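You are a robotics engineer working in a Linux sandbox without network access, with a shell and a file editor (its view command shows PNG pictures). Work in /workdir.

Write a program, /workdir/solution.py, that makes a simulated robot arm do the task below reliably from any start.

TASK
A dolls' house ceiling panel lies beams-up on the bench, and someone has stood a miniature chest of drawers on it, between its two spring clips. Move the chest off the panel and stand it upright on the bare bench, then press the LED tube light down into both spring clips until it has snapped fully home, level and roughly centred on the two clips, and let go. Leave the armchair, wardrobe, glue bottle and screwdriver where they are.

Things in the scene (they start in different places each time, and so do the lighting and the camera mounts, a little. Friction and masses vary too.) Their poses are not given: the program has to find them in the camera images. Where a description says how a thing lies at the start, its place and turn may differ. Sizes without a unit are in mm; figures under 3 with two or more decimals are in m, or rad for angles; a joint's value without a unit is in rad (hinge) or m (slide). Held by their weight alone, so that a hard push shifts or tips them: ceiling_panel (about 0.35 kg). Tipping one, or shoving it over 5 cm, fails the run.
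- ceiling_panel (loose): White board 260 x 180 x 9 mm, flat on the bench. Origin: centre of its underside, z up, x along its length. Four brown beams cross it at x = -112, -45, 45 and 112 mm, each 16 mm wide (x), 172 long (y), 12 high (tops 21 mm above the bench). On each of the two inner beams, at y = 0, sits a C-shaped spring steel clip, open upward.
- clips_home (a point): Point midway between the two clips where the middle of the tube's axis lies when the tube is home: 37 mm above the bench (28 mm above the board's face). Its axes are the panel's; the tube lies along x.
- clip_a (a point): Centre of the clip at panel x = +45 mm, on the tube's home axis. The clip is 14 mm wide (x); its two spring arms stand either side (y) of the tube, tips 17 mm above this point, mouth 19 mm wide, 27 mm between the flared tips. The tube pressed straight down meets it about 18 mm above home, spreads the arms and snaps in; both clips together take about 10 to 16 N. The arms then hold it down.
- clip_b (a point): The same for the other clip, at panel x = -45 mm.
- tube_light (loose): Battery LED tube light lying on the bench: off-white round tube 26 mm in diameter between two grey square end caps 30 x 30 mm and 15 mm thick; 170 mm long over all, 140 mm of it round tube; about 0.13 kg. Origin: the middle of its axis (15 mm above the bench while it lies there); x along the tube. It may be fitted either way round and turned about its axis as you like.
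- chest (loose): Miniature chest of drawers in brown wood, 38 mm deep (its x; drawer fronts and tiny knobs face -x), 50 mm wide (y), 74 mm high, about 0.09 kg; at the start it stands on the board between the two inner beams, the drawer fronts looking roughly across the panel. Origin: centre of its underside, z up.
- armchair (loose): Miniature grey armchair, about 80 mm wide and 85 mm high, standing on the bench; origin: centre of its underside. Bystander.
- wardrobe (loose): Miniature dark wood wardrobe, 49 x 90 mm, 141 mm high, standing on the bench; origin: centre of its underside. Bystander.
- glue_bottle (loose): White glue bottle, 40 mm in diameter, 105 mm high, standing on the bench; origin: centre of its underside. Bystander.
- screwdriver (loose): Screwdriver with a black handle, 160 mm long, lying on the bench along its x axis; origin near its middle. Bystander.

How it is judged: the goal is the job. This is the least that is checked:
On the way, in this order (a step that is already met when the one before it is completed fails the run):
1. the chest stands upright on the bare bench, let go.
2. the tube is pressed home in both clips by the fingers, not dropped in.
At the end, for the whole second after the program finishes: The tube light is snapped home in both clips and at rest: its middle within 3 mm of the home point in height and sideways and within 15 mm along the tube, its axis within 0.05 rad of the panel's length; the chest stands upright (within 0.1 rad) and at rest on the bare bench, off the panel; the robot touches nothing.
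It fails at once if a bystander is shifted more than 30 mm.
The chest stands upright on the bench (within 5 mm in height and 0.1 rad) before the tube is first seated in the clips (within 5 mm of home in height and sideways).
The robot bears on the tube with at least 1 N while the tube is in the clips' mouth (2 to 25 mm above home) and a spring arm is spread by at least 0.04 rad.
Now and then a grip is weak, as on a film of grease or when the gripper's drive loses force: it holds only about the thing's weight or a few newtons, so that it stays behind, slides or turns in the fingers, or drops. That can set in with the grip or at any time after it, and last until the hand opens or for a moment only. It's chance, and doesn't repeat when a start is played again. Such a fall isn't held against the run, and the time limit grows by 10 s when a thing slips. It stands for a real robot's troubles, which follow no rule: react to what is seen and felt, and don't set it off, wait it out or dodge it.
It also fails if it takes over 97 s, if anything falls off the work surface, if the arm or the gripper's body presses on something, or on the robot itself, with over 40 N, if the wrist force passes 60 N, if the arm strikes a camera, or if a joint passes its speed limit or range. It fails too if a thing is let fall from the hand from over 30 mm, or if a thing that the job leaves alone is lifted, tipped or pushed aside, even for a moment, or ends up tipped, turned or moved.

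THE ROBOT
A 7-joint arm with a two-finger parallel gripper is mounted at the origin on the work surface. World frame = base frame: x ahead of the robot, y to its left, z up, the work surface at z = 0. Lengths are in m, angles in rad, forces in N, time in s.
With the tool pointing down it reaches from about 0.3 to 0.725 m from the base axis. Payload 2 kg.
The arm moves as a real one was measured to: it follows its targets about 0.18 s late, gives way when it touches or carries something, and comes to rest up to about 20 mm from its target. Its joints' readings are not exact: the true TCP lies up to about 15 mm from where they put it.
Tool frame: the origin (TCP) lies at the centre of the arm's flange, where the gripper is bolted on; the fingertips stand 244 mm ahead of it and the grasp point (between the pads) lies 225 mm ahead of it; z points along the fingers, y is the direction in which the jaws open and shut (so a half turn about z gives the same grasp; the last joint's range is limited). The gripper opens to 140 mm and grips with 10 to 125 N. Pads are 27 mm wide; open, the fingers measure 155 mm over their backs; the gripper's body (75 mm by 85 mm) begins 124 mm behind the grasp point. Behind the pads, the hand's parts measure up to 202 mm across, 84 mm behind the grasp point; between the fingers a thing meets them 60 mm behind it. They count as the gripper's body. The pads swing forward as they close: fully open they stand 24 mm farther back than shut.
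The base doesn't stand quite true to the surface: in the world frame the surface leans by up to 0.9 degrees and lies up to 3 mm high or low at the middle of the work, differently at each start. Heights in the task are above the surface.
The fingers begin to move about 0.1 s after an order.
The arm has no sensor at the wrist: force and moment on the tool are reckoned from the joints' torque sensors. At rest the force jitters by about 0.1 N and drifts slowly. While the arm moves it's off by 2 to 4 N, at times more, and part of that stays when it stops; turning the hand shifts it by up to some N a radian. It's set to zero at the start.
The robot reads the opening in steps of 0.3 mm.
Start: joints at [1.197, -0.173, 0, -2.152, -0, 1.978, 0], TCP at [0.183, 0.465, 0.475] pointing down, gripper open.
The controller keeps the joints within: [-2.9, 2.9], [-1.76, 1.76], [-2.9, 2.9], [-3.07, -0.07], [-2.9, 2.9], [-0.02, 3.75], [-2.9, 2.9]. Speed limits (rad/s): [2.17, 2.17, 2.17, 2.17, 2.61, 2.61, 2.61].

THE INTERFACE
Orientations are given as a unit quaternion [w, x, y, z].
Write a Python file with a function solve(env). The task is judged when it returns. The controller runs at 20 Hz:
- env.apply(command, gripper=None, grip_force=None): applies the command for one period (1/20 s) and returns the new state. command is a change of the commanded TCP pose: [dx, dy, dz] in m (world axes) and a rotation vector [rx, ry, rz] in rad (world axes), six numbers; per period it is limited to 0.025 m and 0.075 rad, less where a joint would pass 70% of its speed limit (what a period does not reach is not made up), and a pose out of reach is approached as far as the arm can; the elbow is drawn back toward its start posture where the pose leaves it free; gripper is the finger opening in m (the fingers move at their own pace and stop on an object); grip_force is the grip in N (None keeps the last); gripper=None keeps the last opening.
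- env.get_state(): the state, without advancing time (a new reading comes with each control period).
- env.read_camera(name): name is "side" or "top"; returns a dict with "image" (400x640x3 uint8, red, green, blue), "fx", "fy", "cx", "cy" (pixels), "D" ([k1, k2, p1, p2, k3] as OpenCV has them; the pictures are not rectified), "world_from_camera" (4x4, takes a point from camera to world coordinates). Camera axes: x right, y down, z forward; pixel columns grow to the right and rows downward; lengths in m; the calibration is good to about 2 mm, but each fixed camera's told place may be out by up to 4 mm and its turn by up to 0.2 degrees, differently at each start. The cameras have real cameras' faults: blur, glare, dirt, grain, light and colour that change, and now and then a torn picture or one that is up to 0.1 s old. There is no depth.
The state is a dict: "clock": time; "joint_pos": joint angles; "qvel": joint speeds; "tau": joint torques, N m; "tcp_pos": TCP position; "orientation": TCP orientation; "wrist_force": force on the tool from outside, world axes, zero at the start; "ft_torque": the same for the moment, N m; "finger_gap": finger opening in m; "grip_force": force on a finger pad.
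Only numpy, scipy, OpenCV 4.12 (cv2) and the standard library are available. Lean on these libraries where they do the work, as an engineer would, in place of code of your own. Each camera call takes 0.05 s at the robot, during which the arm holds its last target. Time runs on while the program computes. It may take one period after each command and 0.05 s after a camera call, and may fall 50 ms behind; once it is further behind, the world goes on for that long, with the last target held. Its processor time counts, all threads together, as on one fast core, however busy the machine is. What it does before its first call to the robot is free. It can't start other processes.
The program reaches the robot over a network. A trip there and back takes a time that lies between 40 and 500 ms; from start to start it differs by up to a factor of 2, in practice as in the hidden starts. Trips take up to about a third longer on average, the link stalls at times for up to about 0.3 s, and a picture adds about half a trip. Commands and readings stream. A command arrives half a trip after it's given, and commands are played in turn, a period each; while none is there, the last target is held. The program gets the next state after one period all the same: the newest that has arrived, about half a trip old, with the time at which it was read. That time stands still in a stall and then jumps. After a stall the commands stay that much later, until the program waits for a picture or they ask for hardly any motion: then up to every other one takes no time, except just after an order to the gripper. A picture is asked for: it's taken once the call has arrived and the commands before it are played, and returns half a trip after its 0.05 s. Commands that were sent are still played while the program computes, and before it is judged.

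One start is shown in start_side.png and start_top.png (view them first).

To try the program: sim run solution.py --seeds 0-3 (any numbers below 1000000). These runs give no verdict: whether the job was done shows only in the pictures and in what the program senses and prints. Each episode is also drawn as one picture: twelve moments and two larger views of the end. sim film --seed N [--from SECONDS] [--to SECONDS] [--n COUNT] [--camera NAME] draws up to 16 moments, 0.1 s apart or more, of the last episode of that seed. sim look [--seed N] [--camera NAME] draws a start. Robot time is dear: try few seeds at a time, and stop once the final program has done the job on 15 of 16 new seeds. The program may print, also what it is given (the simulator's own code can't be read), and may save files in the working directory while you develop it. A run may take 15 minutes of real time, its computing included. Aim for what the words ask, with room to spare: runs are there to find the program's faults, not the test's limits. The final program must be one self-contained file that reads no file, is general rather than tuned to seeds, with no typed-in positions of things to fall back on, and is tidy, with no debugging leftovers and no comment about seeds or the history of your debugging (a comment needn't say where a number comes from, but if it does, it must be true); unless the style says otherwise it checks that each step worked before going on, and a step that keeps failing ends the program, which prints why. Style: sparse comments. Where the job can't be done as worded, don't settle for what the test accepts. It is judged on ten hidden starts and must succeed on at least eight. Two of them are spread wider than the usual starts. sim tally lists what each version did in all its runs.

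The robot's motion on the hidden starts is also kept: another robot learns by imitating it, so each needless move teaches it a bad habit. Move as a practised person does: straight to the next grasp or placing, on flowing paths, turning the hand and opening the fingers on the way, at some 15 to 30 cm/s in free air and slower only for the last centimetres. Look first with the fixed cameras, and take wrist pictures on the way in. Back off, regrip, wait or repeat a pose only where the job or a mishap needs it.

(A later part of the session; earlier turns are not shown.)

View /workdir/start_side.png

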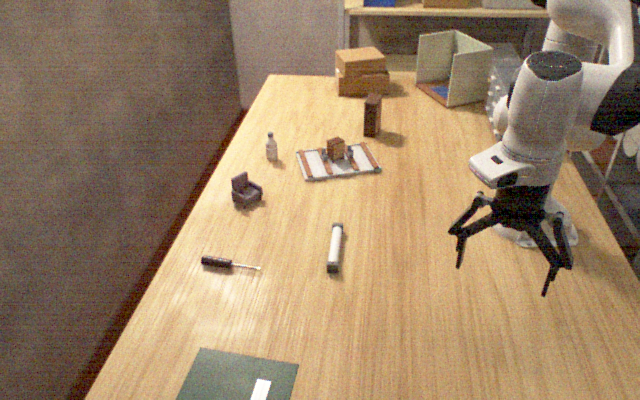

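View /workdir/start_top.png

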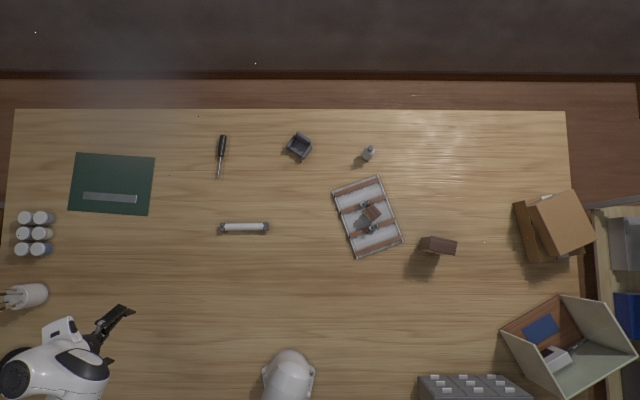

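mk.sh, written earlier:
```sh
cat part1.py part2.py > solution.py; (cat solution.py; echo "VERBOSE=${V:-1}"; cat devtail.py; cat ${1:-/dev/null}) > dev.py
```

```bash
cd /workdir && cat mk.sh && wc -l part1.py part2.py solution.py && cat -n part1.py
```

```bash
cd /workdir && cat -n part2.py; cat devtail.py
```

```text
cat part1.py part2.py > solution.py; (cat solution.py; echo "VERBOSE=${V:-1}"; cat devtail.py; cat ${1:-/dev/null}) > dev.py
   525 part1.py
   633 part2.py
  1158 solution.py
  2316 total
     1	"""Stand the chest on the bare bench, then snap the tube light into the panel's clips.
     2	
     3	Things and the hand are found by fitting rendered models to the two fixed cameras. One Kalman
     4	filter holds the errors of the joint readings, the cameras and the bench, and the things' places.
     5	"""
     6	import itertools
     7	from collections import deque
     8	
     9	import cv2
    10	import numpy as np
    11	from scipy import ndimage
    12	from scipy.spatial.transform import Rotation
    13	
    14	cv2.setNumThreads(1)
    15	
    16	
    17	class Failure(Exception):
    18	    """The job cannot go on."""
    19	
    20	
    21	class Mishap(Exception):
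    22	    """A step went wrong; the scene has to be looked at again."""
    23	
    24	
    25	# ---------------------------------------------------------------- geometry
    26	
    27	TIP = 0.244
    28	CHEST = np.array([0.038, 0.050, 0.074])
    29	TUBE_WIDTH = 0.026
    30	BOARD_TOP, HOME, MOUTH, CLIP_TOP, TALLEST = 0.009, 0.037, 0.018, 0.054, 0.141
    31	START = np.array([1.197, -0.173, 0, -2.152, 0, 1.978, 0])
    32	LINKS = [(0, 0.333, 0), (0, 0, -1), (0, 0.316, 1), (0.0825, 0, 1), (-0.0825, 0.384, -1),
    33	         (0, 0, 1), (0.088, 0.107, 1)]
    34	CORNERS = np.array(list(itertools.product((-0.5, 0.5), repeat=3)))
    35	
    36	
    37	def frame(place, yaw=0.0, pitch=0.0, roll=0.0):
    38	    T = np.eye(4)
    39	    T[:3, :3] = Rotation.from_euler("ZYX", (yaw, pitch, roll)).as_matrix()
    40	    T[:3, 3] = place
    41	    return T
    42	
    43	
    44	def carry(T, points):
    45	    return np.asarray(points) @ T[:3, :3].T + T[:3, 3]
    46	
    47	
    48	def local(T, points):
    49	    return (np.asarray(points) - T[:3, 3]) @ T[:3, :3]
    50	
    51	
    52	def heading(T):
    53	    return np.arctan2(T[1, 0], T[0, 0])
    54	
    55	
    56	def nearest_half_turn(angle, near):
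    57	    return near + (angle - near + np.pi / 2) % np.pi - np.pi / 2
    58	
    59	
    60	def joint_frames(q):
    61	    T, frames = np.eye(4), []
    62	    for (a, d, twist), angle in zip(LINKS, q):
    63	        c, s, flat = np.cos(angle), np.sin(angle), 1 - abs(twist)
    64	        T = T @ np.array([[c, -s, 0, a], [s * flat, c * flat, -twist, -twist * d],
    65	                          [s * twist, c * twist, flat, flat * d], [0, 0, 0, 1]])
    66	        frames.append(T)
    67	    return np.array(frames)
    68	
    69	
    70	def jacobian(frames, point):
    71	    axes = frames[:, :3, 2]
    72	    return np.vstack([np.cross(axes, point - frames[:, :3, 3]).T, axes.T])
    73	
    74	
    75	def twist_between(A, B):
    76	    return np.r_[B[:3, 3] - A[:3, 3], Rotation.from_matrix(B[:3, :3] @ A[:3, :3].T).as_rotvec()]
    77	
    78	
    79	def displaced(T, twist):
    80	    moved = T.copy()
    81	    moved[:3, :3] = cv2.Rodrigues(twist[3:])[0] @ T[:3, :3]
    82	    moved[:3, 3] += twist[:3]
    83	    return moved
    84	
    85	
    86	def slid(x):
    87	    """The frame of (along, up, pitch) in a vertical plane."""
    88	    return frame((x[0], 0, x[1]), 0, x[2])
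    89	
    90	
    91	def tip_frame(pose):
    92	    """A hand pose is (x, y, z, yaw, tilt about the jaws' axis) of the shut fingertips."""
    93	    return frame(pose[:3], pose[3], pose[4], np.pi)
    94	
    95	
    96	def flange_frame(pose):
    97	    return tip_frame(pose) @ frame((0, 0, -TIP))
    98	
    99	
   100	def finger_link(gap):
   101	    sine = (gap / 2 - 0.0037) / 0.1
   102	    return 0.1 * np.array([sine, np.sqrt(1 - sine * sine)])
   103	
   104	
   105	def retreat(gap):
   106	    """How far the fingertips stand behind their shut place."""
   107	    return 0.1 - finger_link(gap)[1]
   108	
   109	
   110	# ---------------------------------------------------------------- models
   111	# A model is a list of (label, corners of a convex part), drawn in order.
   112	
   113	SKIP, BOARD, BEAM, BLACK, WRIST, TRIM = range(1, 7)
   114	EDGE, CAP, WOOD, GLASS = range(7, 19, 3)
   115	
   116	
   117	def box(centre, size):
   118	    return np.asarray(centre) + CORNERS * size
   119	
   120	
   121	def disc(radius, z):
   122	    a = np.linspace(0, 2 * np.pi, 20, endpoint=False)
   123	    return np.c_[radius * np.cos(a), radius * np.sin(a), np.full(len(a), z)]
   124	
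   125	
   126	def posed(T, parts):
   127	    return [(label, carry(T, points)) for label, points in parts]
   128	
   129	
   130	def faces(label, corners, eye, axes=(0, 1, 2)):
   131	    """The faces of a box that look at the eye, each with its own label."""
   132	    side = eye - corners.mean(0)
   133	    return [(label + k, corners[CORNERS[:, k] * side[k] > 0]) for k in axes]
   134	
   135	
   136	def skipped(parts):
   137	    return [(SKIP, points) for _, points in parts]
   138	
   139	
   140	SLAB = box((0, 0, 0.0075), (0.26, 0.18, 0.015))
   141	BEAMS = [(BEAM, box((x, 0, 0.015), (0.016, 0.172, 0.012))) for x in (-0.112, -0.045, 0.045, 0.112)]
   142	CLIPS = [(SKIP, box((x, 0, 0.037), (0.014, 0.032, 0.034))) for x in (-0.045, 0.045)]
   143	RISE = 0.0048
   144	CARCASS = box((0, 0, RISE), (0.037, 0.049, 0.0635))
   145	CHEST_FACES = [box((0, 0, RISE), size) for size in ((0.037, 0.043, 0.056), (0.034, 0.049, 0.056))] + [CARCASS]
   146	FEET = [(TRIM, box((x, y, -0.032), (0.004, 0.004, 0.01))) for x in (-0.0145, 0.0145) for y in (-0.021, 0.021)]
   147	
   148	
   149	def panel_model(T, eye):
   150	    eye = local(T, eye)
   151	    rim = box((0, np.sign(eye[1]) * 0.088, 0.0075), (0.26, 0.004, 0.015))
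   152	    return posed(T, [(BOARD, SLAB)] + BEAMS + [(BOARD, rim)] + faces(EDGE, SLAB, eye, [1]) + CLIPS)
   153	
   154	
   155	def tube_model(T, eye):
   156	    eye = local(T, eye)
   157	    far, near = (faces(CAP, box((s * np.sign(eye[0]) * 0.0775, 0, 0), (0.015, 0.03, 0.03)), eye) for s in (-1, 1))
   158	    # The glass is drawn in three strips, as the light shades it round.
   159	    angles = np.arctan2(eye[2], eye[1]) + np.radians([-90, -55, -22, 0, 22, 55, 90])
   160	    strips = [(GLASS + k, np.array([(x, 0.013 * np.cos(a), 0.013 * np.sin(a)) for a in angles[2 * k:2 * k + 3]
   161	                                    for x in (-0.07, 0.07)])) for k in range(3)]
   162	    return posed(T, far + strips + near)
   163	
   164	
   165	def chest_model(T, eye):
   166	    """T stands at the chest's centre."""
   167	    eye = local(T, eye)
   168	    body = [(TRIM, CARCASS)] + [faces(WOOD, corners, eye, [k])[0] for k, corners in enumerate(CHEST_FACES)]
   169	    return posed(T, FEET + body if eye[2] > -0.03 else body + FEET)
   170	
   171	
   172	def slab(outline, width):
   173	    return np.array([(x, y, z) for y, z in outline for x in (-width / 2, width / 2)])
   174	
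   175	
   176	def bar(a, b, thickness, width):
   177	    n = np.array([b[1] - a[1], a[0] - b[0]])
   178	    n *= thickness / 2 / np.linalg.norm(n)
   179	    return slab([a + n, a - n, b + n, b - n], width)
   180	
   181	
   182	HAND_BODY = [(BLACK, np.vstack([disc(0.036, -0.009), disc(0.036, 0.0423)])),
   183	             (BLACK, slab([(s * y, z) for s in (-1, 1)
   184	                           for y, z in ((0.034, 0.045), (0.034, 0.068), (0.018, 0.092))], 0.032)),
   185	             (WRIST, np.vstack([disc(0.043, -0.035), disc(0.043, -0.0097)])),
   186	             (SKIP, np.vstack([disc(0.048, -0.045), disc(0.048, -0.035)]))]
   187	HAND_BODY += posed(frame((0, 0, 0), np.pi / 4), [(SKIP, box((0.06, 0, -0.028), (0.062, 0.07, 0.05)))])
   188	WRIST_TOP = -0.184
   189	WRIST_CAP = [(label, disc(r, WRIST_TOP)) for label, r in ((SKIP, 0.049), (WRIST, 0.042), (BLACK, 0.0332))]
   190	
   191	
   192	def hand_model(T, gap, eye, held=()):
   193	    """T stands at the flange; the held parts are drawn between the fingers."""
   194	    link, y = finger_link(gap), gap / 2
   195	    inner, outer = np.array([0.0127, 0.0734]), np.array([0.0306, 0.0669])
   196	    swing = np.arctan2(*link) - 0.725
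   197	    elbow = outer + 0.0284 * np.array([np.cos(swing), -np.sin(swing)])
   198	    knee, heel, tip = inner + link, outer + link + (-0.0024, 0.0008), TIP - retreat(gap)
   199	    finger = [(SKIP, bar(outer, elbow, 0.016, 0.02)), (BLACK, bar(inner, knee, 0.0096, 0.0233)),
   200	              (BLACK, bar(elbow, heel, 0.0097, 0.0217)),
   201	              (BLACK, slab([heel + (0.006, 0), heel - (0, 0.006), knee - (0.006, 0), (y + 0.012, knee[1])], 0.0217)),
   202	              (BLACK, slab([(y, tip - 0.065), (y, tip), (y + 0.008, tip), (y + 0.011, tip - 0.065)], 0.0224))]
   203	    side = np.sign(local(T, eye)[1])
   204	    far, near = ([(label, points * (1, s * side, 1)) for label, points in finger] for s in (-1, 1))
   205	    return posed(T, far) + list(held) + posed(T, near + HAND_BODY)
   206	
   207	
   208	# ---------------------------------------------------------------- calibration
   209	
   210	# This arm's reading errors, measured with the cameras; the filter refines them in each run.
   211	JOINT_OFFSETS = np.array([0.0007, 0.0009, 0.0074, -0.0025, 0.0153, 0.0106, 0.0])
   212	
   213	
   214	class Rig:
   215	    """Kalman filter over joint offsets, camera errors, the bench's plane and the things' places."""
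   216	    SLOTS = {"joints": slice(0, 7), "top": slice(7, 13), "side": slice(13, 19), "bench": slice(19, 22),
   217	             "panel": slice(22, 25), "tube": slice(25, 28), "chest": slice(28, 31)}
   218	
   219	    def __init__(self):
   220	        camera = [0.002] * 3 + [0.0014] * 3
   221	        self.x = np.r_[JOINT_OFFSETS, np.zeros(24)]
   222	        self.P = np.diag(np.r_[[0.002] * 7, camera, camera, 0.002, 0.008, 0.008, [0.05] * 9] ** 2)
   223	
   224	    def __getitem__(self, name):
   225	        return self.x[self.SLOTS[name]]
   226	
   227	    def joints(self, state):
   228	        return state["joint_pos"] + self["joints"]
   229	
   230	    def flange(self, state):
   231	        return joint_frames(self.joints(state))[-1]
   232	
   233	    def bench(self, place):
   234	        return self["bench"] @ (1, place[0] - 0.5, place[1])
   235	
   236	    def update(self, residual, sigma):
   237	        """Drive residual(), a function of this filter, to zero. Returns False for an outlier."""
   238	        r, x = np.atleast_1d(residual()), self.x
   239	        H = np.empty((len(r), len(x)))
   240	        for k, step in enumerate(1e-5 * np.eye(len(x))):
   241	            self.x = x + step
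   242	            H[:, k] = (residual() - r) / 1e-5
   243	        self.x = x
   244	        S = H @ self.P @ H.T + sigma ** 2 * np.eye(len(r))
   245	        if r @ np.linalg.solve(S, r) > 25:
   246	            return False
   247	        gain = self.P @ H.T @ np.linalg.inv(S)
   248	        self.x, self.P = x - gain @ r, self.P - gain @ S @ gain.T
   249	        return True
   250	
   251	    def sight(self, view, point, pixel, sigma):
   252	        return self.update(lambda: view.project(point()) - pixel, sigma)
   253	
   254	    def anchor(self, name, sightings, rest):
   255	        """Locate a thing anew from (view, place, error in pixels) triples; rest is its height above the bench."""
   256	        pixels = [view.project(place) for view, place, _ in sightings]
   257	        slot = self.SLOTS[name]
   258	        self.x[slot] = sightings[0][1]
   259	        self.P[slot], self.P[:, slot] = 0, 0
   260	        self.P[slot, slot] = 0.05 ** 2 * np.eye(3)
   261	        self.update(lambda: self[name][2] - self.bench(self[name]) - rest, 0.0005)
   262	        for (view, _, sigma), pixel in zip(sightings, pixels):
   263	            self.sight(view, lambda: self[name], pixel, sigma)
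   264	
   265	
   266	# ---------------------------------------------------------------- pictures
   267	
   268	class View:
   269	    def __init__(self, name, shot, rig):
   270	        self.name, self.shot, self.rig = name, shot, rig
   271	        self.rgb = shot["image"].astype(np.float32)
   272	        grey = cv2.cvtColor(self.rgb, cv2.COLOR_RGB2GRAY)
   273	        level = cv2.blur(cv2.blur(grey, (25, 25)), (25, 25)) + 15
   274	        self.image = cv2.GaussianBlur(self.rgb, (0, 0), 0.6) / level[..., None]
   275	        self.across = shot["world_from_camera"][:3, :2]
   276	
   277	    @property
   278	    def eye(self):
   279	        return self.shot["world_from_camera"][:3, 3] + self.rig[self.name][:3]
   280	
   281	    def project(self, points):
   282	        shot = self.shot
   283	        R = cv2.Rodrigues(self.rig[self.name][3:])[0] @ shot["world_from_camera"][:3, :3]
   284	        p = (points - self.eye) @ R
   285	        x, y = p[..., 0] / p[..., 2], p[..., 1] / p[..., 2]
   286	        k1, k2, p1, p2, k3 = shot["D"]
   287	        r = x * x + y * y
   288	        radial = 1 + r * (k1 + r * (k2 + r * k3))
   289	        return np.stack([shot["cx"] + shot["fx"] * (x * radial + 2 * p1 * x * y + p2 * (r + 2 * x * x)),
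   290	                         shot["cy"] + shot["fy"] * (y * radial + 2 * p2 * x * y + p1 * (r + 2 * y * y))], -1)
   291	
   292	    def plan(self, height, raw=False):
   293	        """The picture laid out on the bench grid, at a given height."""
   294	        uv = self.project(GRID + (0, 0, height)).astype(np.float32)
   295	        return cv2.remap(self.rgb if raw else self.image, uv, None, cv2.INTER_LINEAR, borderMode=cv2.BORDER_REPLICATE)
   296	
   297	
   298	class Patch:
   299	    """A piece of a picture, to be explained by a model whose labels each have a colour of their own."""
   300	    FINE = 3
   301	
   302	    def __init__(self, view, parts, under=None, over=(), margin=6):
   303	        uv = view.project(np.vstack([points for _, points in parts]))
   304	        size = np.array(view.image.shape[1::-1])
   305	        self.corner = np.clip(uv.min(0).astype(int) - margin, 0, size - 8)
   306	        end = np.clip(uv.max(0).astype(int) + margin + 1, self.corner + 8, size)
   307	        self.view, self.image = view, view.image[self.corner[1]:end[1], self.corner[0]:end[0]]
   308	        self.ground, self.hidden = np.zeros(np.array(self.image.shape[:2]) * self.FINE, np.uint8), False
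   309	        self.hidden = self.draw(over) > 0
   310	        self.ground = self.draw(under(view.eye) if under else [])
   311	
   312	    def draw(self, parts):
   313	        labels = self.ground.copy()
   314	        if parts:
   315	            uv = self.view.project(np.vstack([points for _, points in parts]))
   316	            uv = np.round(((uv - self.corner + 0.5) * self.FINE - 0.5) * 16).astype(np.int32)
   317	            start = 0
   318	            for label, points in parts:
   319	                cv2.fillConvexPoly(labels, cv2.convexHull(uv[start:start + len(points)]), label, shift=4)
   320	                start += len(points)
   321	        labels[self.hidden] = SKIP
   322	        return labels
   323	
   324	    def cover(self, labels, present):
   325	        size = self.image.shape[1::-1]
   326	        shares = [cv2.resize(cv2.compare(labels, int(k), cv2.CMP_EQ), size, interpolation=cv2.INTER_AREA)
   327	                  for k in present]
   328	        return cv2.GaussianBlur(cv2.merge(shares).astype(np.float32) / 255, (5, 5), 0.85)
   329	
   330	    def explain(self, parts):
   331	        """Labels present, pixel weights, each label's colour at each pixel, and what is left of the picture."""
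   332	        labels = self.draw(parts)
   333	        present = np.union1d(np.flatnonzero(cv2.calcHist([labels], [0], None, [32], [0, 32])), [0, SKIP])
   334	        cover = self.cover(labels, present)
   335	        weight = (1 - cover[..., SKIP]) ** 6
   336	        flat = cover.reshape(-1, len(present))
   337	        weighted = flat.T * weight.ravel()
   338	        colours = np.linalg.solve(weighted @ flat + 1e-3 * np.eye(len(present), dtype=np.float32),
   339	                                  weighted @ self.image.reshape(-1, 3))
   340	        # Shade and glare: let each label's colour drift across the patch.
   341	        residual = np.dstack([self.image - cover @ colours, np.ones_like(weight)])
   342	        pure = np.square(np.square(cover)) * weight[..., None]
   343	        drift = np.stack([cv2.blur(cv2.blur(residual * pure[..., k, None], (7, 7)), (7, 7))
   344	                          for k in range(len(present))], 2)
   345	        field = colours + drift[..., :3] / (drift[..., 3:] + 0.03)
   346	        return present, weight, field, self.image - (cover[:, :, None] @ field)[:, :, 0]
   347	
   348	    def misfit(self, parts):
   349	        _, weight, _, residual = self.explain(parts)
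   350	        return np.linalg.slogdet(scatter(residual.reshape(-1, 3), weight.ravel()))[1]
   351	
   352	    def normal_equations(self, model, x, steps):
   353	        eye = self.view.eye
   354	        present, weight, field, residual = self.explain(model(x, eye))
   355	        slopes = np.stack([self.cover(self.draw(model(x + d, eye)), present)
   356	                           - self.cover(self.draw(model(x - d, eye)), present) for d in np.diag(steps)], 2) / 2
   357	        used = (abs(slopes).sum((2, 3)) > 0.02) & (weight > 0.05)
   358	        if used.sum() < 10:
   359	            return 0, 0
   360	        whiten = np.linalg.inv(np.linalg.cholesky(scatter(residual[used], weight[used]))).T
   361	        r, J = residual[used] @ whiten, slopes[used] @ field[used] @ whiten
   362	        trust = weight[used] / (1 + (r * r).sum(1) / 6) / 8
   363	        return np.einsum("n,nia,nja->ij", trust, J, J), np.einsum("n,nia,na->i", trust, J, r)
   364	
   365	
   366	def scatter(residual, weight):
   367	    return (residual.T * weight) @ residual / (weight.sum() + 1e-6) + 1e-4 * np.eye(3)
   368	
   369	
   370	def fit(views, model, x, steps, under=None, rounds=8, slack=30.0, over=()):
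   371	    """Gauss-Newton fit of model(x, eye), before the parts under(eye) and behind the parts over.
   372	
   373	    x is held to its start within about `slack` steps.
   374	    """
   375	    start, steps = np.array(x, float), np.array(steps)
   376	    x = start.copy()
   377	    patches = [Patch(view, model(x, view.eye), under, over) for view in views]
   378	    for _ in range(rounds):
   379	        H, g = np.eye(len(x)) / slack ** 2, (start - x) / steps / slack ** 2
   380	        for patch in patches:
   381	            dH, dg = patch.normal_equations(model, x, steps)
   382	            H, g = H + dH, g + dg
   383	        move = np.clip(1.3 * np.linalg.solve(H, g), -3, 3)
   384	        x += move * steps
   385	        if abs(move).max() < 0.12:
   386	            break
   387	    return x
   388	
   389	
   390	def gains(views, models, under, over=()):
   391	    """How much better each model(eye) explains the pictures than none does; the worse view counts more."""
   392	    found = []
   393	    for view in views:
   394	        drawn = [model(view.eye) for model in models]
   395	        patch = Patch(view, sum(drawn, []), under, over, margin=4)
   396	        found.append(patch.misfit([]) - np.array([patch.misfit(parts) for parts in drawn]))
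   397	    return (np.mean(found, 0) + np.min(found, 0)) / 2
   398	
   399	
   400	# ---------------------------------------------------------------- searching the bench
   401	
   402	CELL = 0.005
   403	GRID = np.stack(np.meshgrid(np.arange(0.15, 0.9, CELL), np.arange(-0.62, 0.62, CELL), [0], indexing="ij"), -1)[:, :, 0]
   404	RADIUS = np.hypot(GRID[..., 0], GRID[..., 1])
   405	WORKSPACE = (RADIUS < 0.8) & (GRID[..., 0] > 0.22)
   406	
   407	
   408	def templates(paint, reach, count):
   409	    """Kernels for `count` yaws over a half turn; paint(|x|, |y|) gives the weights in the thing's frame."""
   410	    n = int(reach / CELL)
   411	    ticks = (np.arange(6 * n + 3) - 3 * n - 1) * CELL / 3
   412	    points = np.stack(np.meshgrid(ticks, ticks, [0], indexing="ij"), -1)[:, :, 0]
   413	    bank = []
   414	    for yaw in np.arange(count) * np.pi / count:
   415	        x, y, _ = abs(local(frame((0, 0, 0), yaw), points)).transpose(2, 0, 1)
   416	        kernel = cv2.resize(paint(x, y).astype(np.float32), (2 * n + 1,) * 2, interpolation=cv2.INTER_AREA)
   417	        bank.append(kernel / np.linalg.norm(kernel))
   418	    return bank
   419	
   420	
   421	def balanced(tone, mask):
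   422	    return (tone - tone[mask].mean()) * mask
   423	
   424	
   425	def paint_panel(x, y):
   426	    beams = ((abs(x - 0.112) < 0.008) | (abs(x - 0.045) < 0.008)) & (y < 0.086)
   427	    return balanced((x < 0.13) & (y < 0.09) & ~beams, (x < 0.145) & (y < 0.105) & (x > 0.033))
   428	
   429	
   430	def paint_tube(x, y):
   431	    return balanced(1.0 * ((x < 0.07) & (y < 0.013)) + ((x < 0.085) & (y < 0.014)), (x < 0.1) & (y < 0.03))
   432	
   433	
   434	PANEL_TEMPLATES = templates(paint_panel, 0.18, 30)
   435	TUBE_TEMPLATES = templates(paint_tube, 0.105, 24)
   436	GLASS_TEMPLATES = templates(lambda x, y: 0.5 * ((x < 0.066) & (y < 0.009)), 0.09, 36)
   437	CAP_TEMPLATES = templates(lambda x, y: (abs(x - 0.0775) < 0.005) & (y < 0.011), 0.09, 36)
   438	
   439	
   440	def whiteness(views, height):
   441	    plan = sum(view.plan(height) for view in views) / len(views)
   442	    return 2 * plan[..., 2] - plan[..., 0]
   443	
   444	
   445	def responses(plan, bank):
   446	    return np.array([cv2.filter2D(plan, -1, kernel) for kernel in bank])
   447	
   448	
   449	def peaks(scores, allowed, count, apart=0.025):
   450	    """The best ((x, y, yaw), score) of a template bank's responses, some way apart."""
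   451	    best, found = np.where(allowed, scores.max(0), -np.inf), []
   452	    for _ in range(count):
   453	        i, j = np.unravel_index(best.argmax(), best.shape)
   454	        found.append((np.r_[GRID[i, j, :2], scores[:, i, j].argmax() * np.pi / len(scores)], best[i, j]))
   455	        best[np.linalg.norm(GRID - GRID[i, j], axis=2) < apart] = -np.inf
   456	    return found
   457	
   458	
   459	def change(views, earlier):
   460	    """How much both cameras' plans differ from earlier ones."""
   461	    differences = [np.linalg.norm(np.log((now.plan(0.025) + 0.1) / (then.plan(0.025) + 0.1)), axis=2)
   462	                   for now, then in zip(views, earlier)]
   463	    return cv2.GaussianBlur(np.minimum(*[cv2.dilate(d, np.ones((3, 3))) for d in differences]), (0, 0), 3)
   464	
   465	
   466	def lowest(field, allowed):
   467	    return GRID[np.unravel_index(np.where(allowed, field, np.inf).argmin(), field.shape)]
   468	
   469	
   470	def lattice(x, y):
   471	    return np.mgrid[-x:x + 1e-6:0.003, -y:y + 1e-6:0.003, 0:1].reshape(3, -1).T
   472	
   473	
   474	BOX_EDGES = np.array([pair for pair in itertools.combinations(CORNERS, 2) if abs(pair[0] - pair[1]).sum() == 1])
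   475	
   476	
   477	def chest_guesses(views, places, rest):
   478	    """Two (score, frame) pairs over the places, where both views show the edges of the chest's carcass."""
   479	    pitch, roll, height = rest
   480	    centres, yaws = places + (0, 0, height), np.arange(18) * np.pi / 18
   481	    middle, score = centres.mean(0), np.zeros((len(centres), len(yaws)))
   482	    for view in views:
   483	        tone = np.log(view.image[..., 1] + 0.1)
   484	        shifts = np.float32(view.project(centres) - view.project(middle))
   485	        for k, yaw in enumerate(yaws):
   486	            T = frame(middle, yaw, pitch, roll)
   487	            seen = (np.trunc(BOX_EDGES.sum(1)) * local(T, view.eye) > np.ptp(CARCASS, axis=0) / 2).any(1)
   488	            ends = view.project(carry(T, BOX_EDGES[seen] * np.ptp(CARCASS, axis=0) + (0, 0, 0 if pitch or roll else RISE)))
   489	            span = ends[:, 1] - ends[:, 0]
   490	            length = np.linalg.norm(span, axis=1)
   491	            normal = span[:, ::-1] * (1, -1) / (length[:, None] + 1e-6)
   492	            probes = (ends[:, 0] + np.array([0.2, 0.4, 0.6, 0.8])[:, None, None, None] * span
   493	                      + np.array([-1.4, 0, 1.4])[:, None, None] * normal)
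   494	            tones = cv2.remap(tone, shifts[:, None] + np.float32(probes.reshape(-1, 2)), None, cv2.INTER_LINEAR)
   495	            left, on, right = tones.reshape(len(centres), 4, 3, -1).transpose(2, 1, 0, 3)
   496	            contrast = np.maximum(abs(np.tanh((left - right) / 0.3).mean(0)),
   497	                                  np.tanh((left + right - 2 * on) / 0.3).mean(0))
   498	            score[:, k] += contrast @ length / length.sum()
   499	    first = score.max(0).argmax()
   500	    second = max((np.arange(6, 13) + first) % 18, key=lambda k: score[:, k].max())
   501	    return [(score[:, k].max(), frame(centres[score[:, k].argmax()], yaws[k], pitch, roll)) for k in (first, second)]
   502	
   503	
   504	def beyond(T, half, points=GRID):
   505	    """Distance on the bench from a rectangle about T to the points."""
   506	    flat = frame(T[:3, 3], heading(T))
   507	    return np.linalg.norm(np.maximum(abs(local(flat, points)[..., :2]) - half, 0), axis=-1)
   508	
   509	
   510	def clutter(views, known):
   511	    """Cells, other than the known ones, that both cameras show sharply unlike the bench."""
   512	    unlike, sharp = 1, 1
   513	    for view in views:
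   514	        plan = cv2.GaussianBlur(view.plan(0.015, raw=True), (0, 0), 0.8)
   515	        ratio = np.log((plan + 10) / (cv2.medianBlur(plan.astype(np.uint8), 41).astype(np.float32) + 10))
   516	        unlike = unlike * np.linalg.norm(ratio, axis=2)
   517	        sharp = sharp * cv2.morphologyEx(ratio, cv2.MORPH_GRADIENT, np.ones((3, 3), np.uint8)).max(2)
   518	    cells = (unlike > 0.17 ** 2) & ~known & (RADIUS > 0.2)
   519	    blobs = ndimage.label(ndimage.binary_propagation(cells & (sharp > 0.22 ** 2), mask=cells))[0]
   520	    return (blobs > 0) & (np.bincount(blobs.ravel())[blobs] > 25)
   521	
   522	
   523	def lookup(field, points):
   524	    index = (np.atleast_2d(points)[:, :2] - GRID[0, 0, :2]) / CELL
   525	    return ndimage.map_coordinates(field, index.T, order=1, mode="nearest")
```

```text
     1	
     2	
     3	# ---------------------------------------------------------------- the scene
     4	
     5	PANEL_HALF, TUBE_HALF = (0.13, 0.09), (0.085, 0.015)
     6	FLAT_STEPS = (0.002, 0.002, 0.025)
     7	# Ways the chest can rest: pitch, roll and the height of its centre.
     8	CHEST_RESTS = [(0, 0, 0.037), (np.pi / 2, 0, 0.019), (0, np.pi / 2, 0.025)]
     9	
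    10	
    11	class Scene:
    12	    """Frames of the panel, the tube and the chest, and the room left by everything else."""
    13	
    14	    def __init__(self, rig):
    15	        self.rig, self.turns, self.room, self.first_views = rig, {}, None, None
    16	
    17	    def __getitem__(self, name):
    18	        T = self.turns[name].copy()
    19	        T[:3, 3] = self.rig[name]
    20	        return T
    21	
    22	    def __setitem__(self, name, T):
    23	        self.turns[name] = T
    24	        self.rig[name][:] = T[:3, 3]
    25	
    26	    def on_bench(self, x, height=0.0):
    27	        _, along_x, along_y = self.rig["bench"]
    28	        return frame((x[0], x[1], self.rig.bench(x) + height), 0, -along_x, along_y) @ frame((0, 0, 0), x[2])
    29	
    30	    def home(self, above=0.0):
    31	        return self["panel"] @ frame((0, 0, HOME + above))
    32	
    33	    def off_panel(self, points=GRID):
    34	        return beyond(self["panel"], PANEL_HALF, points)
    35	
    36	    def backdrop(self, eye):
    37	        return panel_model(self["panel"], eye)
    38	
    39	    def hand_mask(self, state, eye):
    40	        return skipped(hand_model(self.rig.flange(state), state["finger_gap"], eye))
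    41	
    42	    def survey(self, views):
    43	        """Find everything in the top and side views, with the arm out of the way."""
    44	        plan = whiteness(views, 0.016)
    45	        guess = self.spot("panel", plan, PANEL_TEMPLATES, WORKSPACE, 3.0)
    46	        middle = [(SKIP, box((0, 0, 0.046), (0.066, 0.11, 0.074)))]
    47	        self.locate("panel", views, lambda T, eye: panel_model(T, eye) + posed(T, middle), guess, 0.0)
    48	        if self.room is not None:
    49	            if not self.unmoved("chest", views, chest_model):
    50	                self.find_fallen_chest(views)
    51	            if not self.unmoved("tube", views, tube_model):
    52	                self.find_fallen_tube(views)
    53	            return
    54	        guess = self.spot("tube", plan, TUBE_TEMPLATES, WORKSPACE & (self.off_panel() > 0.01), 1.2)
    55	        self.locate("tube", views, tube_model, guess, 0.015, self.backdrop)
    56	        between_beams = carry(self["panel"], lattice(0.018, 0.072) + (0, 0, BOARD_TOP))
    57	        guesses = [T for _, T in chest_guesses(views, between_beams, CHEST_RESTS[0])]
    58	        self.adopt("chest", views, *self.best(views, chest_model, guesses, 3))
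    59	        known = (self.off_panel() < 0.02) | (beyond(self["tube"], TUBE_HALF) < 0.025)
    60	        self.room = ndimage.distance_transform_edt(~clutter(views, known)) * CELL
    61	        self.first_views = views
    62	
    63	    @staticmethod
    64	    def spot(name, plan, bank, allowed, least):
    65	        (guess, score), = peaks(responses(plan, bank), allowed, 1)
    66	        if score < least:
    67	            raise Mishap(f"the {name} is not to be seen")
    68	        return guess
    69	
    70	    def locate(self, name, views, model, guess, height, under=None):
    71	        """Fit a thing that lies flat on the bench in each view, trusting the clearer view more."""
    72	        def drawn(x, eye):
    73	            return model(self.on_bench(x, height), eye)
    74	
    75	        found = []
    76	        for view in views:
    77	            x = fit([view], drawn, guess, FLAT_STEPS, under)
    78	            found.append((gains([view], [lambda eye: drawn(x, eye)], under)[0], view, x))
    79	        found.sort(key=lambda item: -item[0])
    80	        gain, _, best = found[0]
    81	        if gain < 0.1:
    82	            raise Mishap(f"the {name} is not to be seen")
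    83	        found = [item for item in found if item[0] > 0.05 and abs(item[2][2] - best[2]) < 0.1]
    84	        self.turns[name] = self.on_bench(np.average([x for _, _, x in found], 0, [gain for gain, _, _ in found]))
    85	        self.rig.anchor(name, [(view, self.on_bench(x, height)[:3, 3], 0.35 / min(1, gain + 0.2))
    86	                               for gain, view, x in found], height)
    87	
    88	    def ranked(self, views, model, frames):
    89	        """(gain, frame) pairs, best first."""
    90	        gain = gains(views, [lambda eye, T=T: model(T, eye) for T in frames], self.backdrop, posed(self["panel"], CLIPS))
    91	        return [(gain[k], frames[k]) for k in np.argsort(-gain)]
    92	
    93	    def refined(self, views, model, T, freedoms):
    94	        """The frame fitted in x, y and yaw, and with six freedoms in height and tilt too."""
    95	        clips, axes = posed(self["panel"], CLIPS), [0, 1, 5, 2, 3, 4][:freedoms]
    96	
    97	        def moved(x):
    98	            return displaced(T, np.bincount(axes, x, 6))
    99	
   100	        steps = np.array([0.002] * 3 + [0.05] * 3)[axes]
   101	        return moved(fit(views, lambda x, eye: model(moved(x), eye), 0 * steps, steps, self.backdrop, 7, over=clips))
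   102	
   103	    def best(self, views, model, guesses, freedoms):
   104	        return self.ranked(views, model, [self.refined(views, model, T, freedoms) for T in guesses])[0]
   105	
   106	    def adopt(self, name, views, gain, T):
   107	        if gain < 0.1:
   108	            raise Mishap(f"the {name} is not to be seen")
   109	        self.turns[name], place = T, T[:3, 3].copy()
   110	        self.rig.anchor(name, [(view, place, 0.4) for view in views], place[2] - self.rig.bench(place))
   111	
   112	    def unmoved(self, name, views, model):
   113	        gain, T = self.best(views, model, [self[name]], 3)
   114	        if gain < 0.9 or np.linalg.norm(T[:3, 3] - self.rig[name]) > 0.008:
   115	            return False
   116	        self.adopt(name, views, gain, T)
   117	        return True
   118	
   119	    def find_fallen_chest(self, views):
   120	        last = self["chest"]
   121	        allowed = WORKSPACE & (self.room > 0.015) & (np.linalg.norm(GRID - last[:3, 3], axis=2) < 0.45)
   122	        places = [x * (1, 1, 0) for x, _ in peaks(change(views, self.first_views)[None], allowed, 3, apart=0.06)]
   123	        guesses = []
   124	        for place in places + [last[:3, 3] * (1, 1, 0)]:
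   125	            around = lattice(0.042, 0.042) + place + (0, 0, self.rig.bench(place))
   126	            around = around[lookup(self.room, around) > 0.01]
   127	            for lift, rest in itertools.product((0.004, 0.018) if self.off_panel(place) < 0.03 else (0,), CHEST_RESTS):
   128	                guesses += chest_guesses(views, around + (0, 0, lift), rest)
   129	        found = []
   130	        for _, T in sorted(guesses, key=lambda pair: -pair[0])[:5]:
   131	            # The outline does not tell which end has the feet.
   132	            ends = [T @ frame((0, 0, 0), 0, turn) for turn in (0, np.pi)]
   133	            if abs(T[2, 2]) < 0.5:
   134	                ends = [end @ frame((0, 0, -RISE)) for end in ends]
   135	            found += [self.ranked(views, chest_model, [end])[0] for end in ends]
   136	        found = [T for _, T in sorted(found, key=lambda pair: -pair[0])[:3]]
   137	        freedoms = 6 if self.off_panel(found[0][:3, 3]) < 0.03 else 3
   138	        self.adopt("chest", views, *self.best(views, chest_model, found, freedoms))
   139	
   140	    def find_fallen_tube(self, views):
   141	        top = views[0]
   142	        plan = top.plan(0.02)
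   143	        scores = responses(plan[..., 2], GLASS_TEMPLATES) - responses(plan[..., 0], CAP_TEMPLATES)
   144	        guesses = peaks(scores, WORKSPACE & (self.room > 0), 3)
   145	        guesses += peaks(responses(whiteness(views, 0.016), TUBE_TEMPLATES), WORKSPACE & (self.off_panel() > 0.01), 1)
   146	        found = []
   147	        for (x, y, yaw), _ in guesses:
   148	            place = np.array([x, y, 0.02])
   149	            if self.off_panel(place) > 0.09:
   150	                found.append(self.best(views, tube_model, [self.on_bench((x, y, yaw), 0.015)], 3))
   151	            else:
   152	                ray = (top.eye - place) / (top.eye[2] - place[2])
   153	                frames = [frame(place + ray * (self.rig.bench(place) + height - place[2]), yaw, pitch)
   154	                          for height in (0.015, 0.025, 0.035, 0.045, 0.055, 0.066)
   155	                          for pitch in (0, -0.12, 0.12, -0.26, 0.26)]
   156	                found.append(self.best(views, tube_model, [self.ranked(views, tube_model, frames)[0][1]], 6))
   157	        self.adopt("tube", views, *max(found, key=lambda pair: pair[0]))
   158	
   159	    def sight_hand(self, view, state, held=()):
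   160	        """Correct the filter by the wrist's cap from above, or by the gripper from the side."""
   161	        T, above = self.rig.flange(state), view.name == "top"
   162	
   163	        def model(x, eye):
   164	            shifted = frame(view.across @ x) @ T
   165	            return posed(shifted, WRIST_CAP) if above else hand_model(shifted, state["finger_gap"], eye, held)
   166	
   167	        mark = (0, 0, WRIST_TOP if above else 0.12)
   168	        x = fit([view], model, (0, 0), (0.002, 0.002), None if above else self.backdrop, 10)
   169	        pixel = view.project(carry(T, mark) + view.across @ x)
   170	        return self.rig.sight(view, lambda: carry(self.rig.flange(state), mark), pixel, 0.3)
   171	
   172	    def chest_parked(self):
   173	        T = self["chest"]
   174	        return T[2, 2] > 0.97 and self.off_panel(T[:3, 3]) > 0.04 and beyond(self["tube"], TUBE_HALF, T[:3, 3]) > 0.05
   175	
   176	    def chest_stands(self, view, state):
   177	        """Whether the side view shows the chest upright where it was put; None if the hand hides it."""
   178	        start = np.r_[self.rig["chest"][:2], heading(self["chest"])]
   179	        mask = self.hand_mask(state, view.eye)
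   180	        if Patch(view, chest_model(self["chest"], view.eye), over=mask, margin=0).hidden.mean() > 0.4:
   181	            return None
   182	
   183	        def model(x, eye):
   184	            return chest_model(self.on_bench(x, CHEST[2] / 2), eye)
   185	
   186	        x = fit([view], model, start, (0.002, 0.002, 0.07), self.backdrop, 5, slack=5, over=mask)
   187	        gain, = gains([view], [lambda eye: model(x, eye)], self.backdrop, mask)
   188	        return bool(np.linalg.norm(x[:2] - start[:2]) < 0.012 and abs(x[2] - start[2]) < 0.35 and gain > 0.2)
   189	
   190	    def track_panel(self, view, state, tube, least):
   191	        """Follow the panel in the side view if it has been nudged by more than a least distance."""
   192	        mask = skipped(tube + chest_model(self["chest"], view.eye)) + self.hand_mask(state, view.eye)
   193	        start = np.r_[self.rig["panel"][:2], heading(self["panel"])]
   194	        x = fit([view], lambda x, eye: panel_model(self.on_bench(x), eye), start, FLAT_STEPS, None, 6, over=mask)
   195	        if np.linalg.norm((x - start) * (1, 1, 0.1)) > least:
   196	            self["panel"] = self.on_bench(x)
   197	
   198	    def track_tube(self, view, state, base, guesses):
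   199	        """Fit (along, up, pitch) of the tube in the xz plane of a frame; None if it is not there."""
   200	        mask = self.hand_mask(state, view.eye)
   201	
   202	        def model(x, eye):
   203	            return tube_model(base @ slid(x), eye)
   204	
   205	        gain = gains([view], [lambda eye, x=x: model(x, eye) for x in guesses], self.backdrop, mask)
   206	        x = fit([view], model, guesses[gain.argmax()], FLAT_STEPS, self.backdrop, slack=10, over=mask)
   207	        return x if gains([view], [lambda eye: model(x, eye)], self.backdrop, mask)[0] > -0.05 else None
   208	
   209	    def seating(self, tolerance=0.006):
   210	        """Whether the tube is "home", "engaged" with the clips so that it only needs pressing, or neither."""
   211	        T = np.linalg.inv(self.home()) @ self["tube"]
   212	        along, aside, up = T[:3, 3]
   213	        if abs(aside) > 0.006 or abs(T[1, 0]) > 0.08 or not -0.008 < up < MOUTH + 0.007:
   214	            return None
   215	        if up < tolerance and abs(T[2, 0]) < 0.08:
   216	            return "home"
   217	        return "engaged" if abs(along) < 0.01 or up < 0.012 else None
   218	
   219	    def free_spot(self, eye, elbow_room):
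   220	        """Bare bench for the chest, on the way to the tube and in sight of the side camera."""
   221	        chest, tube, places = self.rig["chest"][:2], self.rig["tube"][:2], GRID[..., :2]
   222	        line = (tube - eye[:2]) / np.linalg.norm(tube - eye[:2])
   223	        shortfalls = [0.075 - self.off_panel(), 0.09 - beyond(self["tube"], TUBE_HALF), elbow_room - self.room,
   224	                      0.37 - RADIUS, RADIUS - 0.66, 0.25 * (0.1 - abs((places - tube) @ (-line[1], line[0])))]
   225	        path = 1.3 * np.linalg.norm(places - chest, axis=2) + np.linalg.norm(places - tube, axis=2)
   226	        return lowest(path + 20 * np.maximum(shortfalls, 0).sum(0), WORKSPACE)
   227	
   228	    def headroom(self, start, end, reach, mind_chest):
   229	        """Height of what stands under the hand, or under a thing reaching out of it, between two poses."""
   230	        path = np.linspace(start, end, 20)
   231	        points = np.vstack([path[:, :2] + d * np.c_[np.cos(path[:, 3]), np.sin(path[:, 3])]
   232	                            for d in np.linspace(-reach, reach, 5)])
   233	        top = CLIP_TOP
   234	        if mind_chest and np.linalg.norm(points - self.rig["chest"][:2], axis=1).min() < 0.09:
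   235	            top = max(top, carry(self["chest"], CORNERS * CHEST)[:, 2].max() - self.rig.bench(self.rig["chest"]))
   236	        if lookup(self.room, points).min() < 0.04:
   237	            top = TALLEST
   238	        return top + max(self.rig.bench(start), self.rig.bench(end))
   239	
   240	
   241	# ---------------------------------------------------------------- the arm
   242	
   243	PERIOD = 0.05
   244	# The arm behaves as these springs with dry friction (N m); the commands are offset to cancel it.
   245	JOINT_SPRINGS = np.diag([40.0, 30, 50, 25, 35, 25, 10])
   246	HAND_SPRINGS = np.diag([400.0, 400, 400, 15, 15, 15])
   247	FRICTION = np.array([0.3, 0.85, 0.3, 0.9, 0.68, 0.52, 0.44])
   248	IMBALANCE = np.array([0, -1.35, -0.15, 1.3, 0, -0.2, 0])
   249	LAG, INERTIA = 0.08, np.repeat([0.014, 0.004], 3)
   250	TRIM_LIMIT = np.repeat([0.006, 0.02], 3)
   251	JOINT_STEP = 0.66 * PERIOD * np.array([2.17] * 4 + [2.61] * 3)
   252	CRUISE, CREEP, TURNING = 0.29, 0.03, 1.15
   253	
   254	
   255	def progress(t, length):
   256	    """Share of a move done at time t: a smooth start, a cruise and a smooth stop."""
< truncated lines 257-406 >
...ns[abs(options - np.arctan2(place[1], place[0])) < 2.3]
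   407	    return options[abs(options - near).argmin()]
   408	
   409	
   410	# ---------------------------------------------------------------- the job
   411	
   412	HOVER = MOUTH + 0.016
   413	GRIP_DEPTH = 0.012
   414	SEATING_FORCE = 17.0
   415	
   416	
   417	class Job:
   418	    def __init__(self, env):
   419	        self.rig = Rig()
   420	        self.arm, self.scene = Arm(env, self.rig), Scene(self.rig)
   421	        self.side_eye, self.in_hand, self.chest_seen = None, None, False
   422	
   423	    def say(self, text):
   424	        print(f"{self.arm.state['clock']:.1f} s: {text}")
   425	
   426	    def run(self):
   427	        for attempt in range(8):
   428	            try:
   429	                if attempt:
   430	                    self.stand_back()
   431	                self.survey()
   432	                if not self.scene.chest_parked():
   433	                    self.park_chest()
   434	                if self.scene.seating() != "home":
   435	                    self.fit_tube()
   436	                self.arm.travel([at_height(self.arm.pose, max(self.arm.pose[2], 0.12))])
   437	                self.say("the chest stands on the bench and the tube is home")
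   438	                return
   439	            except Mishap as mishap:
   440	                self.say(mishap)
   441	        raise Failure("too many mishaps")
   442	
   443	    def survey(self):
   444	        views = [self.arm.picture("top"), self.arm.picture("side")]
   445	        first = self.scene.room is None
   446	        self.scene.survey(views)
   447	        self.side_eye, self.chest_seen = views[1].eye, True
   448	        if first:
   449	            self.scene.sight_hand(views[1], self.arm.state)
   450	
   451	    def stand_back(self):
   452	        """Open the hand and draw it in toward the base, out of both cameras' way."""
   453	        arm = self.arm
   454	        if self.scene.room is None:
   455	            return
   456	        self.in_hand = None
   457	        arm.halt()
   458	        arm.let_go(np.clip(arm.state["finger_gap"] + 0.012, 0.06, 0.14))
   459	        azimuth = np.arctan2(arm.pose[1], arm.pose[0])
   460	        lookout = np.r_[0.29 * np.cos(azimuth), 0.29 * np.sin(azimuth), 0.2, arm.pose[3], 0]
   461	        if np.linalg.norm(lookout - arm.pose) > 0.02:
   462	            arm.travel([at_height(arm.pose, max(arm.pose[2], 0.15)), lookout])
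   463	            arm.settle(0.01)
   464	
   465	    def route(self, goal, clearance, reach=0.03):
   466	        """Poses up and over whatever is on the way, to a point above the goal."""
   467	        pose = self.arm.pose
   468	        height = self.scene.headroom(pose, goal, reach, self.in_hand != "chest") + clearance
   469	        rise = [at_height(pose, height)] if pose[2] < height - 0.005 else []
   470	        return rise + [at_height(goal, height)]
   471	
   472	    def chest_grasp(self):
   473	        """The hand's pose on the chest, the width it grips, and how far it will turn the chest toward upright."""
   474	        T = self.scene["chest"]
   475	        centre, up = T[:3, 3], T[:3, 2]
   476	        across = np.argmin(3 * abs(T[2, :2]) + abs(self.scene["panel"][:3, 0] @ T[:3, :2]))
   477	        yaw = wrist_choice(np.arctan2(T[1, across], T[0, across]) + np.pi / 2, centre, self.arm.pose[3])
   478	        ahead = np.array([np.cos(yaw), np.sin(yaw), 0])
   479	        turn = np.clip(np.arctan2(up @ ahead, up[2]), -np.pi / 2, np.pi / 2)
   480	        wrist = centre + 0.35 * np.sin(turn / 2) * ahead
   481	        cramped = lookup(self.scene.room, np.linspace(centre, wrist, 6)[2:]).min() < 0.07
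   482	        if abs(turn) > 0.6 and (cramped or not 0.38 < np.hypot(*wrist[:2]) < 0.67):
   483	            turn = 0.0
   484	        pose = np.r_[centre + (0.011 if up[2] > -0.5 else -0.011) * up, yaw, turn / 2]
   485	        pose[:3] += tip_frame(pose)[:3, 2] * (retreat(CHEST[across]) + 0.005 * (abs(up[2]) < 0.7))
   486	        return pose, CHEST[across], turn
   487	
   488	    def park_chest(self):
   489	        arm, scene = self.arm, self.scene
   490	        grasp, width, turn = self.chest_grasp()
   491	        standing = scene["chest"][2, 2] > 0.85
   492	        arm.travel(self.route(grasp, 0.03) + [grasp], stop_at=8.0, gap=width + 0.034)
   493	        arm.settle(0.005)
   494	        arm.shut(30.0)
   495	        scene.sight_hand(arm.picture("top"), arm.state)
   496	        arm.confirm_grip(0.031, 0.054, 0.9)
   497	        view = arm.picture("side")
   498	        scene.sight_hand(view, arm.state, skipped(chest_model(scene["chest"], view.eye)))
   499	        grip = np.linalg.inv(arm.tip()) @ scene["chest"]
   500	        grip[1, 3], self.in_hand, self.chest_seen = 0, "chest", False
   501	
   502	        spot = scene.free_spot(self.side_eye, 0.11 if standing else 0.2)
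   503	        if standing:
   504	            yaw = (grasp[3] + self.tube_yaw()) / 2
   505	        else:
   506	            yaw = wrist_choice(np.arctan2(spot[1], spot[0]) + np.pi / 2, spot, grasp[3])
   507	        place = np.r_[0, 0, 0, yaw, -turn / 2]
   508	        corners = carry(tip_frame(place) @ grip, CORNERS * CHEST)
   509	        hang = -corners[:, 2].min()
   510	        place[:3] = np.r_[spot[:2] - corners.mean(0)[:2], self.rig.bench(spot) + hang]
   511	        arm.travel(self.route(place, 0.018 + max(hang, 0.035)) + [at_height(place, place[2] + 0.003)], stop_at=7.0)
   512	        arm.touch_down(place[2] - 0.025)
   513	        scene["chest"], self.in_hand = arm.tip() @ grip, None
   514	        arm.let_go(arm.held + 0.028)
   515	        if not standing or not scene.chest_parked():
   516	            raise Mishap("the chest had fallen; checking how it stands now")
   517	
   518	    def check_chest(self, view):
   519	        self.chest_seen = self.scene.chest_stands(view, self.arm.state)
   520	        if self.chest_seen is False:
   521	            raise Mishap("the chest is not standing where it was put")
   522	
   523	    def fitting_yaw(self, near):
   524	        return wrist_choice(heading(self.scene["panel"]), self.rig["panel"], near)
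   525	
   526	    def tube_yaw(self):
   527	        """The way round to grip the tube that turns the wrist least, there and on to the clips."""
   528	        now = self.arm.pose[3]
   529	        yaws = [wrist_choice(heading(self.scene["tube"]), self.rig["tube"], now + d) for d in (-0.5, 0.5)]
   530	        return min(yaws, key=lambda yaw: abs(yaw - now) + abs(yaw - self.fitting_yaw(yaw)))
   531	
   532	    def grip_plane(self):
   533	        return self.arm.tip() @ frame((0, 0, 0), 0, 0, np.pi)
   534	
   535	    def grasp_tube(self):
   536	        """Grip the tube at its middle; returns its (along, up, pitch) from the fingertips."""
   537	        arm, scene = self.arm, self.scene
   538	        T, yaw = scene["tube"], self.tube_yaw()
   539	        pitch = -np.arcsin(T[2, 0]) * np.sign(np.cos(yaw - heading(T)))
   540	        grasp = np.r_[T[:3, 3] - (0, 0, GRIP_DEPTH + retreat(TUBE_WIDTH)), yaw, pitch]
   541	        astride = np.linalg.norm((grasp - arm.pose)[:2]) < 0.012
   542	        arm.travel(([] if astride else self.route(grasp, 0.025)) + [grasp], stop_at=8.0, gap=0.056)
   543	        arm.settle(0.004)
   544	        arm.shut(60.0)
   545	        if not self.chest_seen:
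   546	            self.check_chest(arm.picture("side"))
   547	        arm.confirm_grip(0.017, 0.032, 1.3)
   548	        along, _, up = local(self.grip_plane(), self.rig["tube"])
   549	        self.in_hand = "tube"
   550	        return np.array([along, up, 0.0])
   551	
   552	    def over_clips(self, grip, above):
   553	        """The hand's pose that holds the tube level over the clips, with the fingers between them."""
   554	        pose = np.r_[0, 0, 0, self.fitting_yaw(self.arm.pose[3]), -np.clip(grip[2], -0.6, 0.6)]
   555	        offset = carry(frame((0, 0, 0), *pose[3:]), (np.clip(grip[0], -0.018, 0.018), 0, grip[1]))
   556	        pose[:3] = self.scene.home(above)[:3, 3] - offset
   557	        return pose
   558	
   559	    def bring_to_clips(self, grip):
   560	        """Carry the tube over the clips, look at hand, panel and tube, and line it up."""
   561	        arm, scene = self.arm, self.scene
   562	        hover = self.over_clips(grip, HOVER)
   563	        arm.travel(self.route(hover, 0.035 - grip[1], TUBE_HALF[0]) + [hover])
   564	        arm.settle(0.003, 6)
   565	        scene.sight_hand(arm.picture("top"), arm.state)
   566	        view = arm.picture("side")
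   567	        tube = tube_model(self.grip_plane() @ slid(grip), view.eye)
   568	        scene.sight_hand(view, arm.state, tube)
   569	        scene.track_panel(view, arm.state, tube, least=0.005)
   570	        guesses = [grip + (0, 0, pitch) for pitch in (0, -0.15, 0.15, -0.35, 0.35, -0.6, 0.6)]
   571	        seen = scene.track_tube(view, arm.state, self.grip_plane(), guesses)
   572	        if seen is not None:
   573	            grip = seen * (1, 1, abs(seen[2]) > 0.04)
   574	        hover = self.over_clips(grip, HOVER)
   575	        if np.linalg.norm(hover[:2] - arm.tip()[:2, 3]) > 0.004 or grip[2]:
   576	            arm.travel([hover])
   577	            arm.settle(0.002)
   578	        return grip
   579	
   580	    def press(self, grip):
   581	        """Bear down on the tube. True if it is felt to stop hard at the depth of home."""
   582	        arm = self.arm
   583	        start, seat, rest = arm.pose.copy(), self.over_clips(grip, 0.0), np.median(arm.forces)
   584	        length = 0.25 + 20 * max(start[2] - seat[2], 0)
   585	        heights, push = deque([np.inf] * 4, 4), 0.0
   586	        for t in np.arange(PERIOD, 4.0, PERIOD):
   587	            if t > 0.7 * length:
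   588	                push += 1.5 if heights[-1] < 0.008 else 0.6
   589	            arm.step(start + (seat - start) * progress(t, length), push, yielding=t > 0.4 * length)
   590	            heights.append(arm.tip()[2, 3] - seat[2])
   591	            force = min(list(arm.forces)[-2:]) - rest
   592	            stopped = heights[0] - heights[-1] < 0.001 and force > (SEATING_FORCE if heights[-1] < 0.008 else 25)
   593	            if stopped or heights[-1] < -0.009 or push > 26:
   594	                break
   595	        arm.pose[:2] = arm.tip()[:2, 3]
   596	        arm.halt()
   597	        for share in (0.5, 0.2, 0):
   598	            arm.step(arm.pose, share * np.clip(force, 0, 20), yielding=True)
   599	        return stopped and -0.006 < heights[-1] < 0.008
   600	
   601	    def fit_tube(self):
   602	        arm, scene = self.arm, self.scene
   603	        for _ in range(4):
   604	            grip = self.grasp_tube()
   605	            if not scene.seating():
   606	                grip = self.bring_to_clips(grip)
   607	            felt = False
   608	            if abs(grip[0]) < 0.026:
   609	                felt = self.press(grip)
   610	            else:
   611	                # It has slid too far along to be centred: rest it on the clips and take it by the middle again.
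   612	                arm.touch_down(self.over_clips(grip, 0.0)[2])
   613	            self.in_hand = None
   614	            arm.let_go(0.05)
   615	            view = arm.picture("side")
   616	            scene.track_panel(view, arm.state, tube_model(scene.home(0.005), view.eye), least=0.0)
   617	            guesses = np.array([(0, 0, 0), (0, MOUTH, 0), (0, MOUTH / 2, 0.2), (0, MOUTH / 2, -0.2)])
   618	            seen = scene.track_tube(view, arm.state, scene.home(), guesses)
   619	            if seen is None or not -0.008 < seen[1] < MOUTH + 0.007:
   620	                raise Mishap("the tube is not in the clips")
   621	            scene["tube"] = scene.home() @ slid(seen)
   622	            if scene.seating(0.012 if felt else 0.005) == "home":
   623	                self.check_chest(view)
   624	                return
   625	            self.say(f"the tube stands {seen[1] * 1000:.0f} mm proud of home")
   626	        raise Failure("the tube does not snap home")
   627	
   628	
   629	def solve(env):
   630	    try:
   631	        Job(env).run()
   632	    except Failure as failure:
   633	        print("giving up:", failure)


import pickle as _pk, os as _os, time as _tm
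np.set_printoptions(suppress=True,linewidth=200,precision=4)
LOG={'steps':[],'pics':[],'ev':[],'draw':[]}
_J=[]
def _now(): return _J[0].arm.state['clock'] if _J else 0
def _ev(*a): LOG['ev'].append((round(_now(),2),)+a)
def _wrap(cls,name,show=lambda self,a,r:r):
    f=getattr(cls,name)
    def g(self,*a,**k):
        t=_tm.process_time();t0=_now();r=f(self,*a,**k);_ev(name,'from',round(t0,2),'cpu',round(_tm.process_time()-t,2),show(self,a,r));return r
    setattr(cls,name,g)
_step=Arm.step
def _s(self,pose,push=0.,yielding=False):
    try:_step(self,pose,push,yielding)
    finally:LOG['steps'].append((self.state,np.array(pose),self.tip(),push,self.trim.copy(),self.gap))
Arm.step=_s
_pic=Arm.picture
def _p(self,name):
    v=_pic(self,name);LOG['pics'].append((name,v.shot,self.state));return v
Arm.picture=_p
_fit=fit
def fit(views,model,x,*a,**k):
    r=_fit(views,model,x,*a,**k)
    for v in views:
        n=[i for i,p in enumerate(LOG['pics']) if p[1] is v.shot]
        if n: LOG['draw'].append((n[0],v.rig.x.copy(),model(r,v.eye),np.array(x),r))
    return r
_gains=gains
def gains(*a):
    r=_gains(*a)
    if len(r)==1:_ev('gain',r.round(2))
    return r
_miss=lambda s,a,r:(r,(twist_between(tip_frame(s.pose),s.tip())*1e3).round(1))
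for n in('travel','settle','let_go'):_wrap(Arm,n,_miss)
_wrap(Arm,'confirm_grip',lambda s,a,r:(s.held,s.state['grip_force']))
_wrap(Scene,'sight_hand',lambda s,a,r:(a[0].name,r,(LOG['draw'][-1][4]*1e3).round(1)))
_wrap(Scene,'chest_stands',lambda s,a,r:(r,LOG['draw'][-1][4]-LOG['draw'][-1][3]))
_wrap(Scene,'track_panel',lambda s,a,r:(LOG['draw'][-1][4]-LOG['draw'][-1][3]))
_wrap(Scene,'track_tube');_wrap(Job,'grasp_tube');_wrap(Job,'press');_wrap(Arm,'touch_down',_miss);_wrap(Scene,'free_spot')
_wrap(Scene,'survey',lambda s,a,r:[(n,s[n][:3,3],round(float(heading(s[n])),2),s[n][2,:3].round(2)) for n in('panel','tube','chest')])
def solve(env):
    j=Job(env);_J.append(j)
    try: j.run()
    except Failure as e: print('giving up',e)
    finally:
        pass
        LOG['scene']=(j.rig.x,j.scene.turns)
        key='%d'%(abs(LOG['pics'][0][1]['world_from_camera'][0,3])*1e5)
        _pk.dump(LOG,open(f'data/r{key}.pkl','wb'));print('log',key)
        st=LOG['steps'];print('weak',[(round(s[0]['clock'],1),round(s[0]['grip_force'])) for a,s in zip(st,st[1:]) if s[5]==0 and a[0]['grip_force']>20 and s[0]['grip_force']<20])
        for e in LOG['ev']:
            if not VERBOSE and e[1] in('chest_stands','track_panel','track_tube','press','grasp_tube'): print(e[0],e[1],e[-1])
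        if VERBOSE:
            for e in LOG['ev']: print(*e)
```

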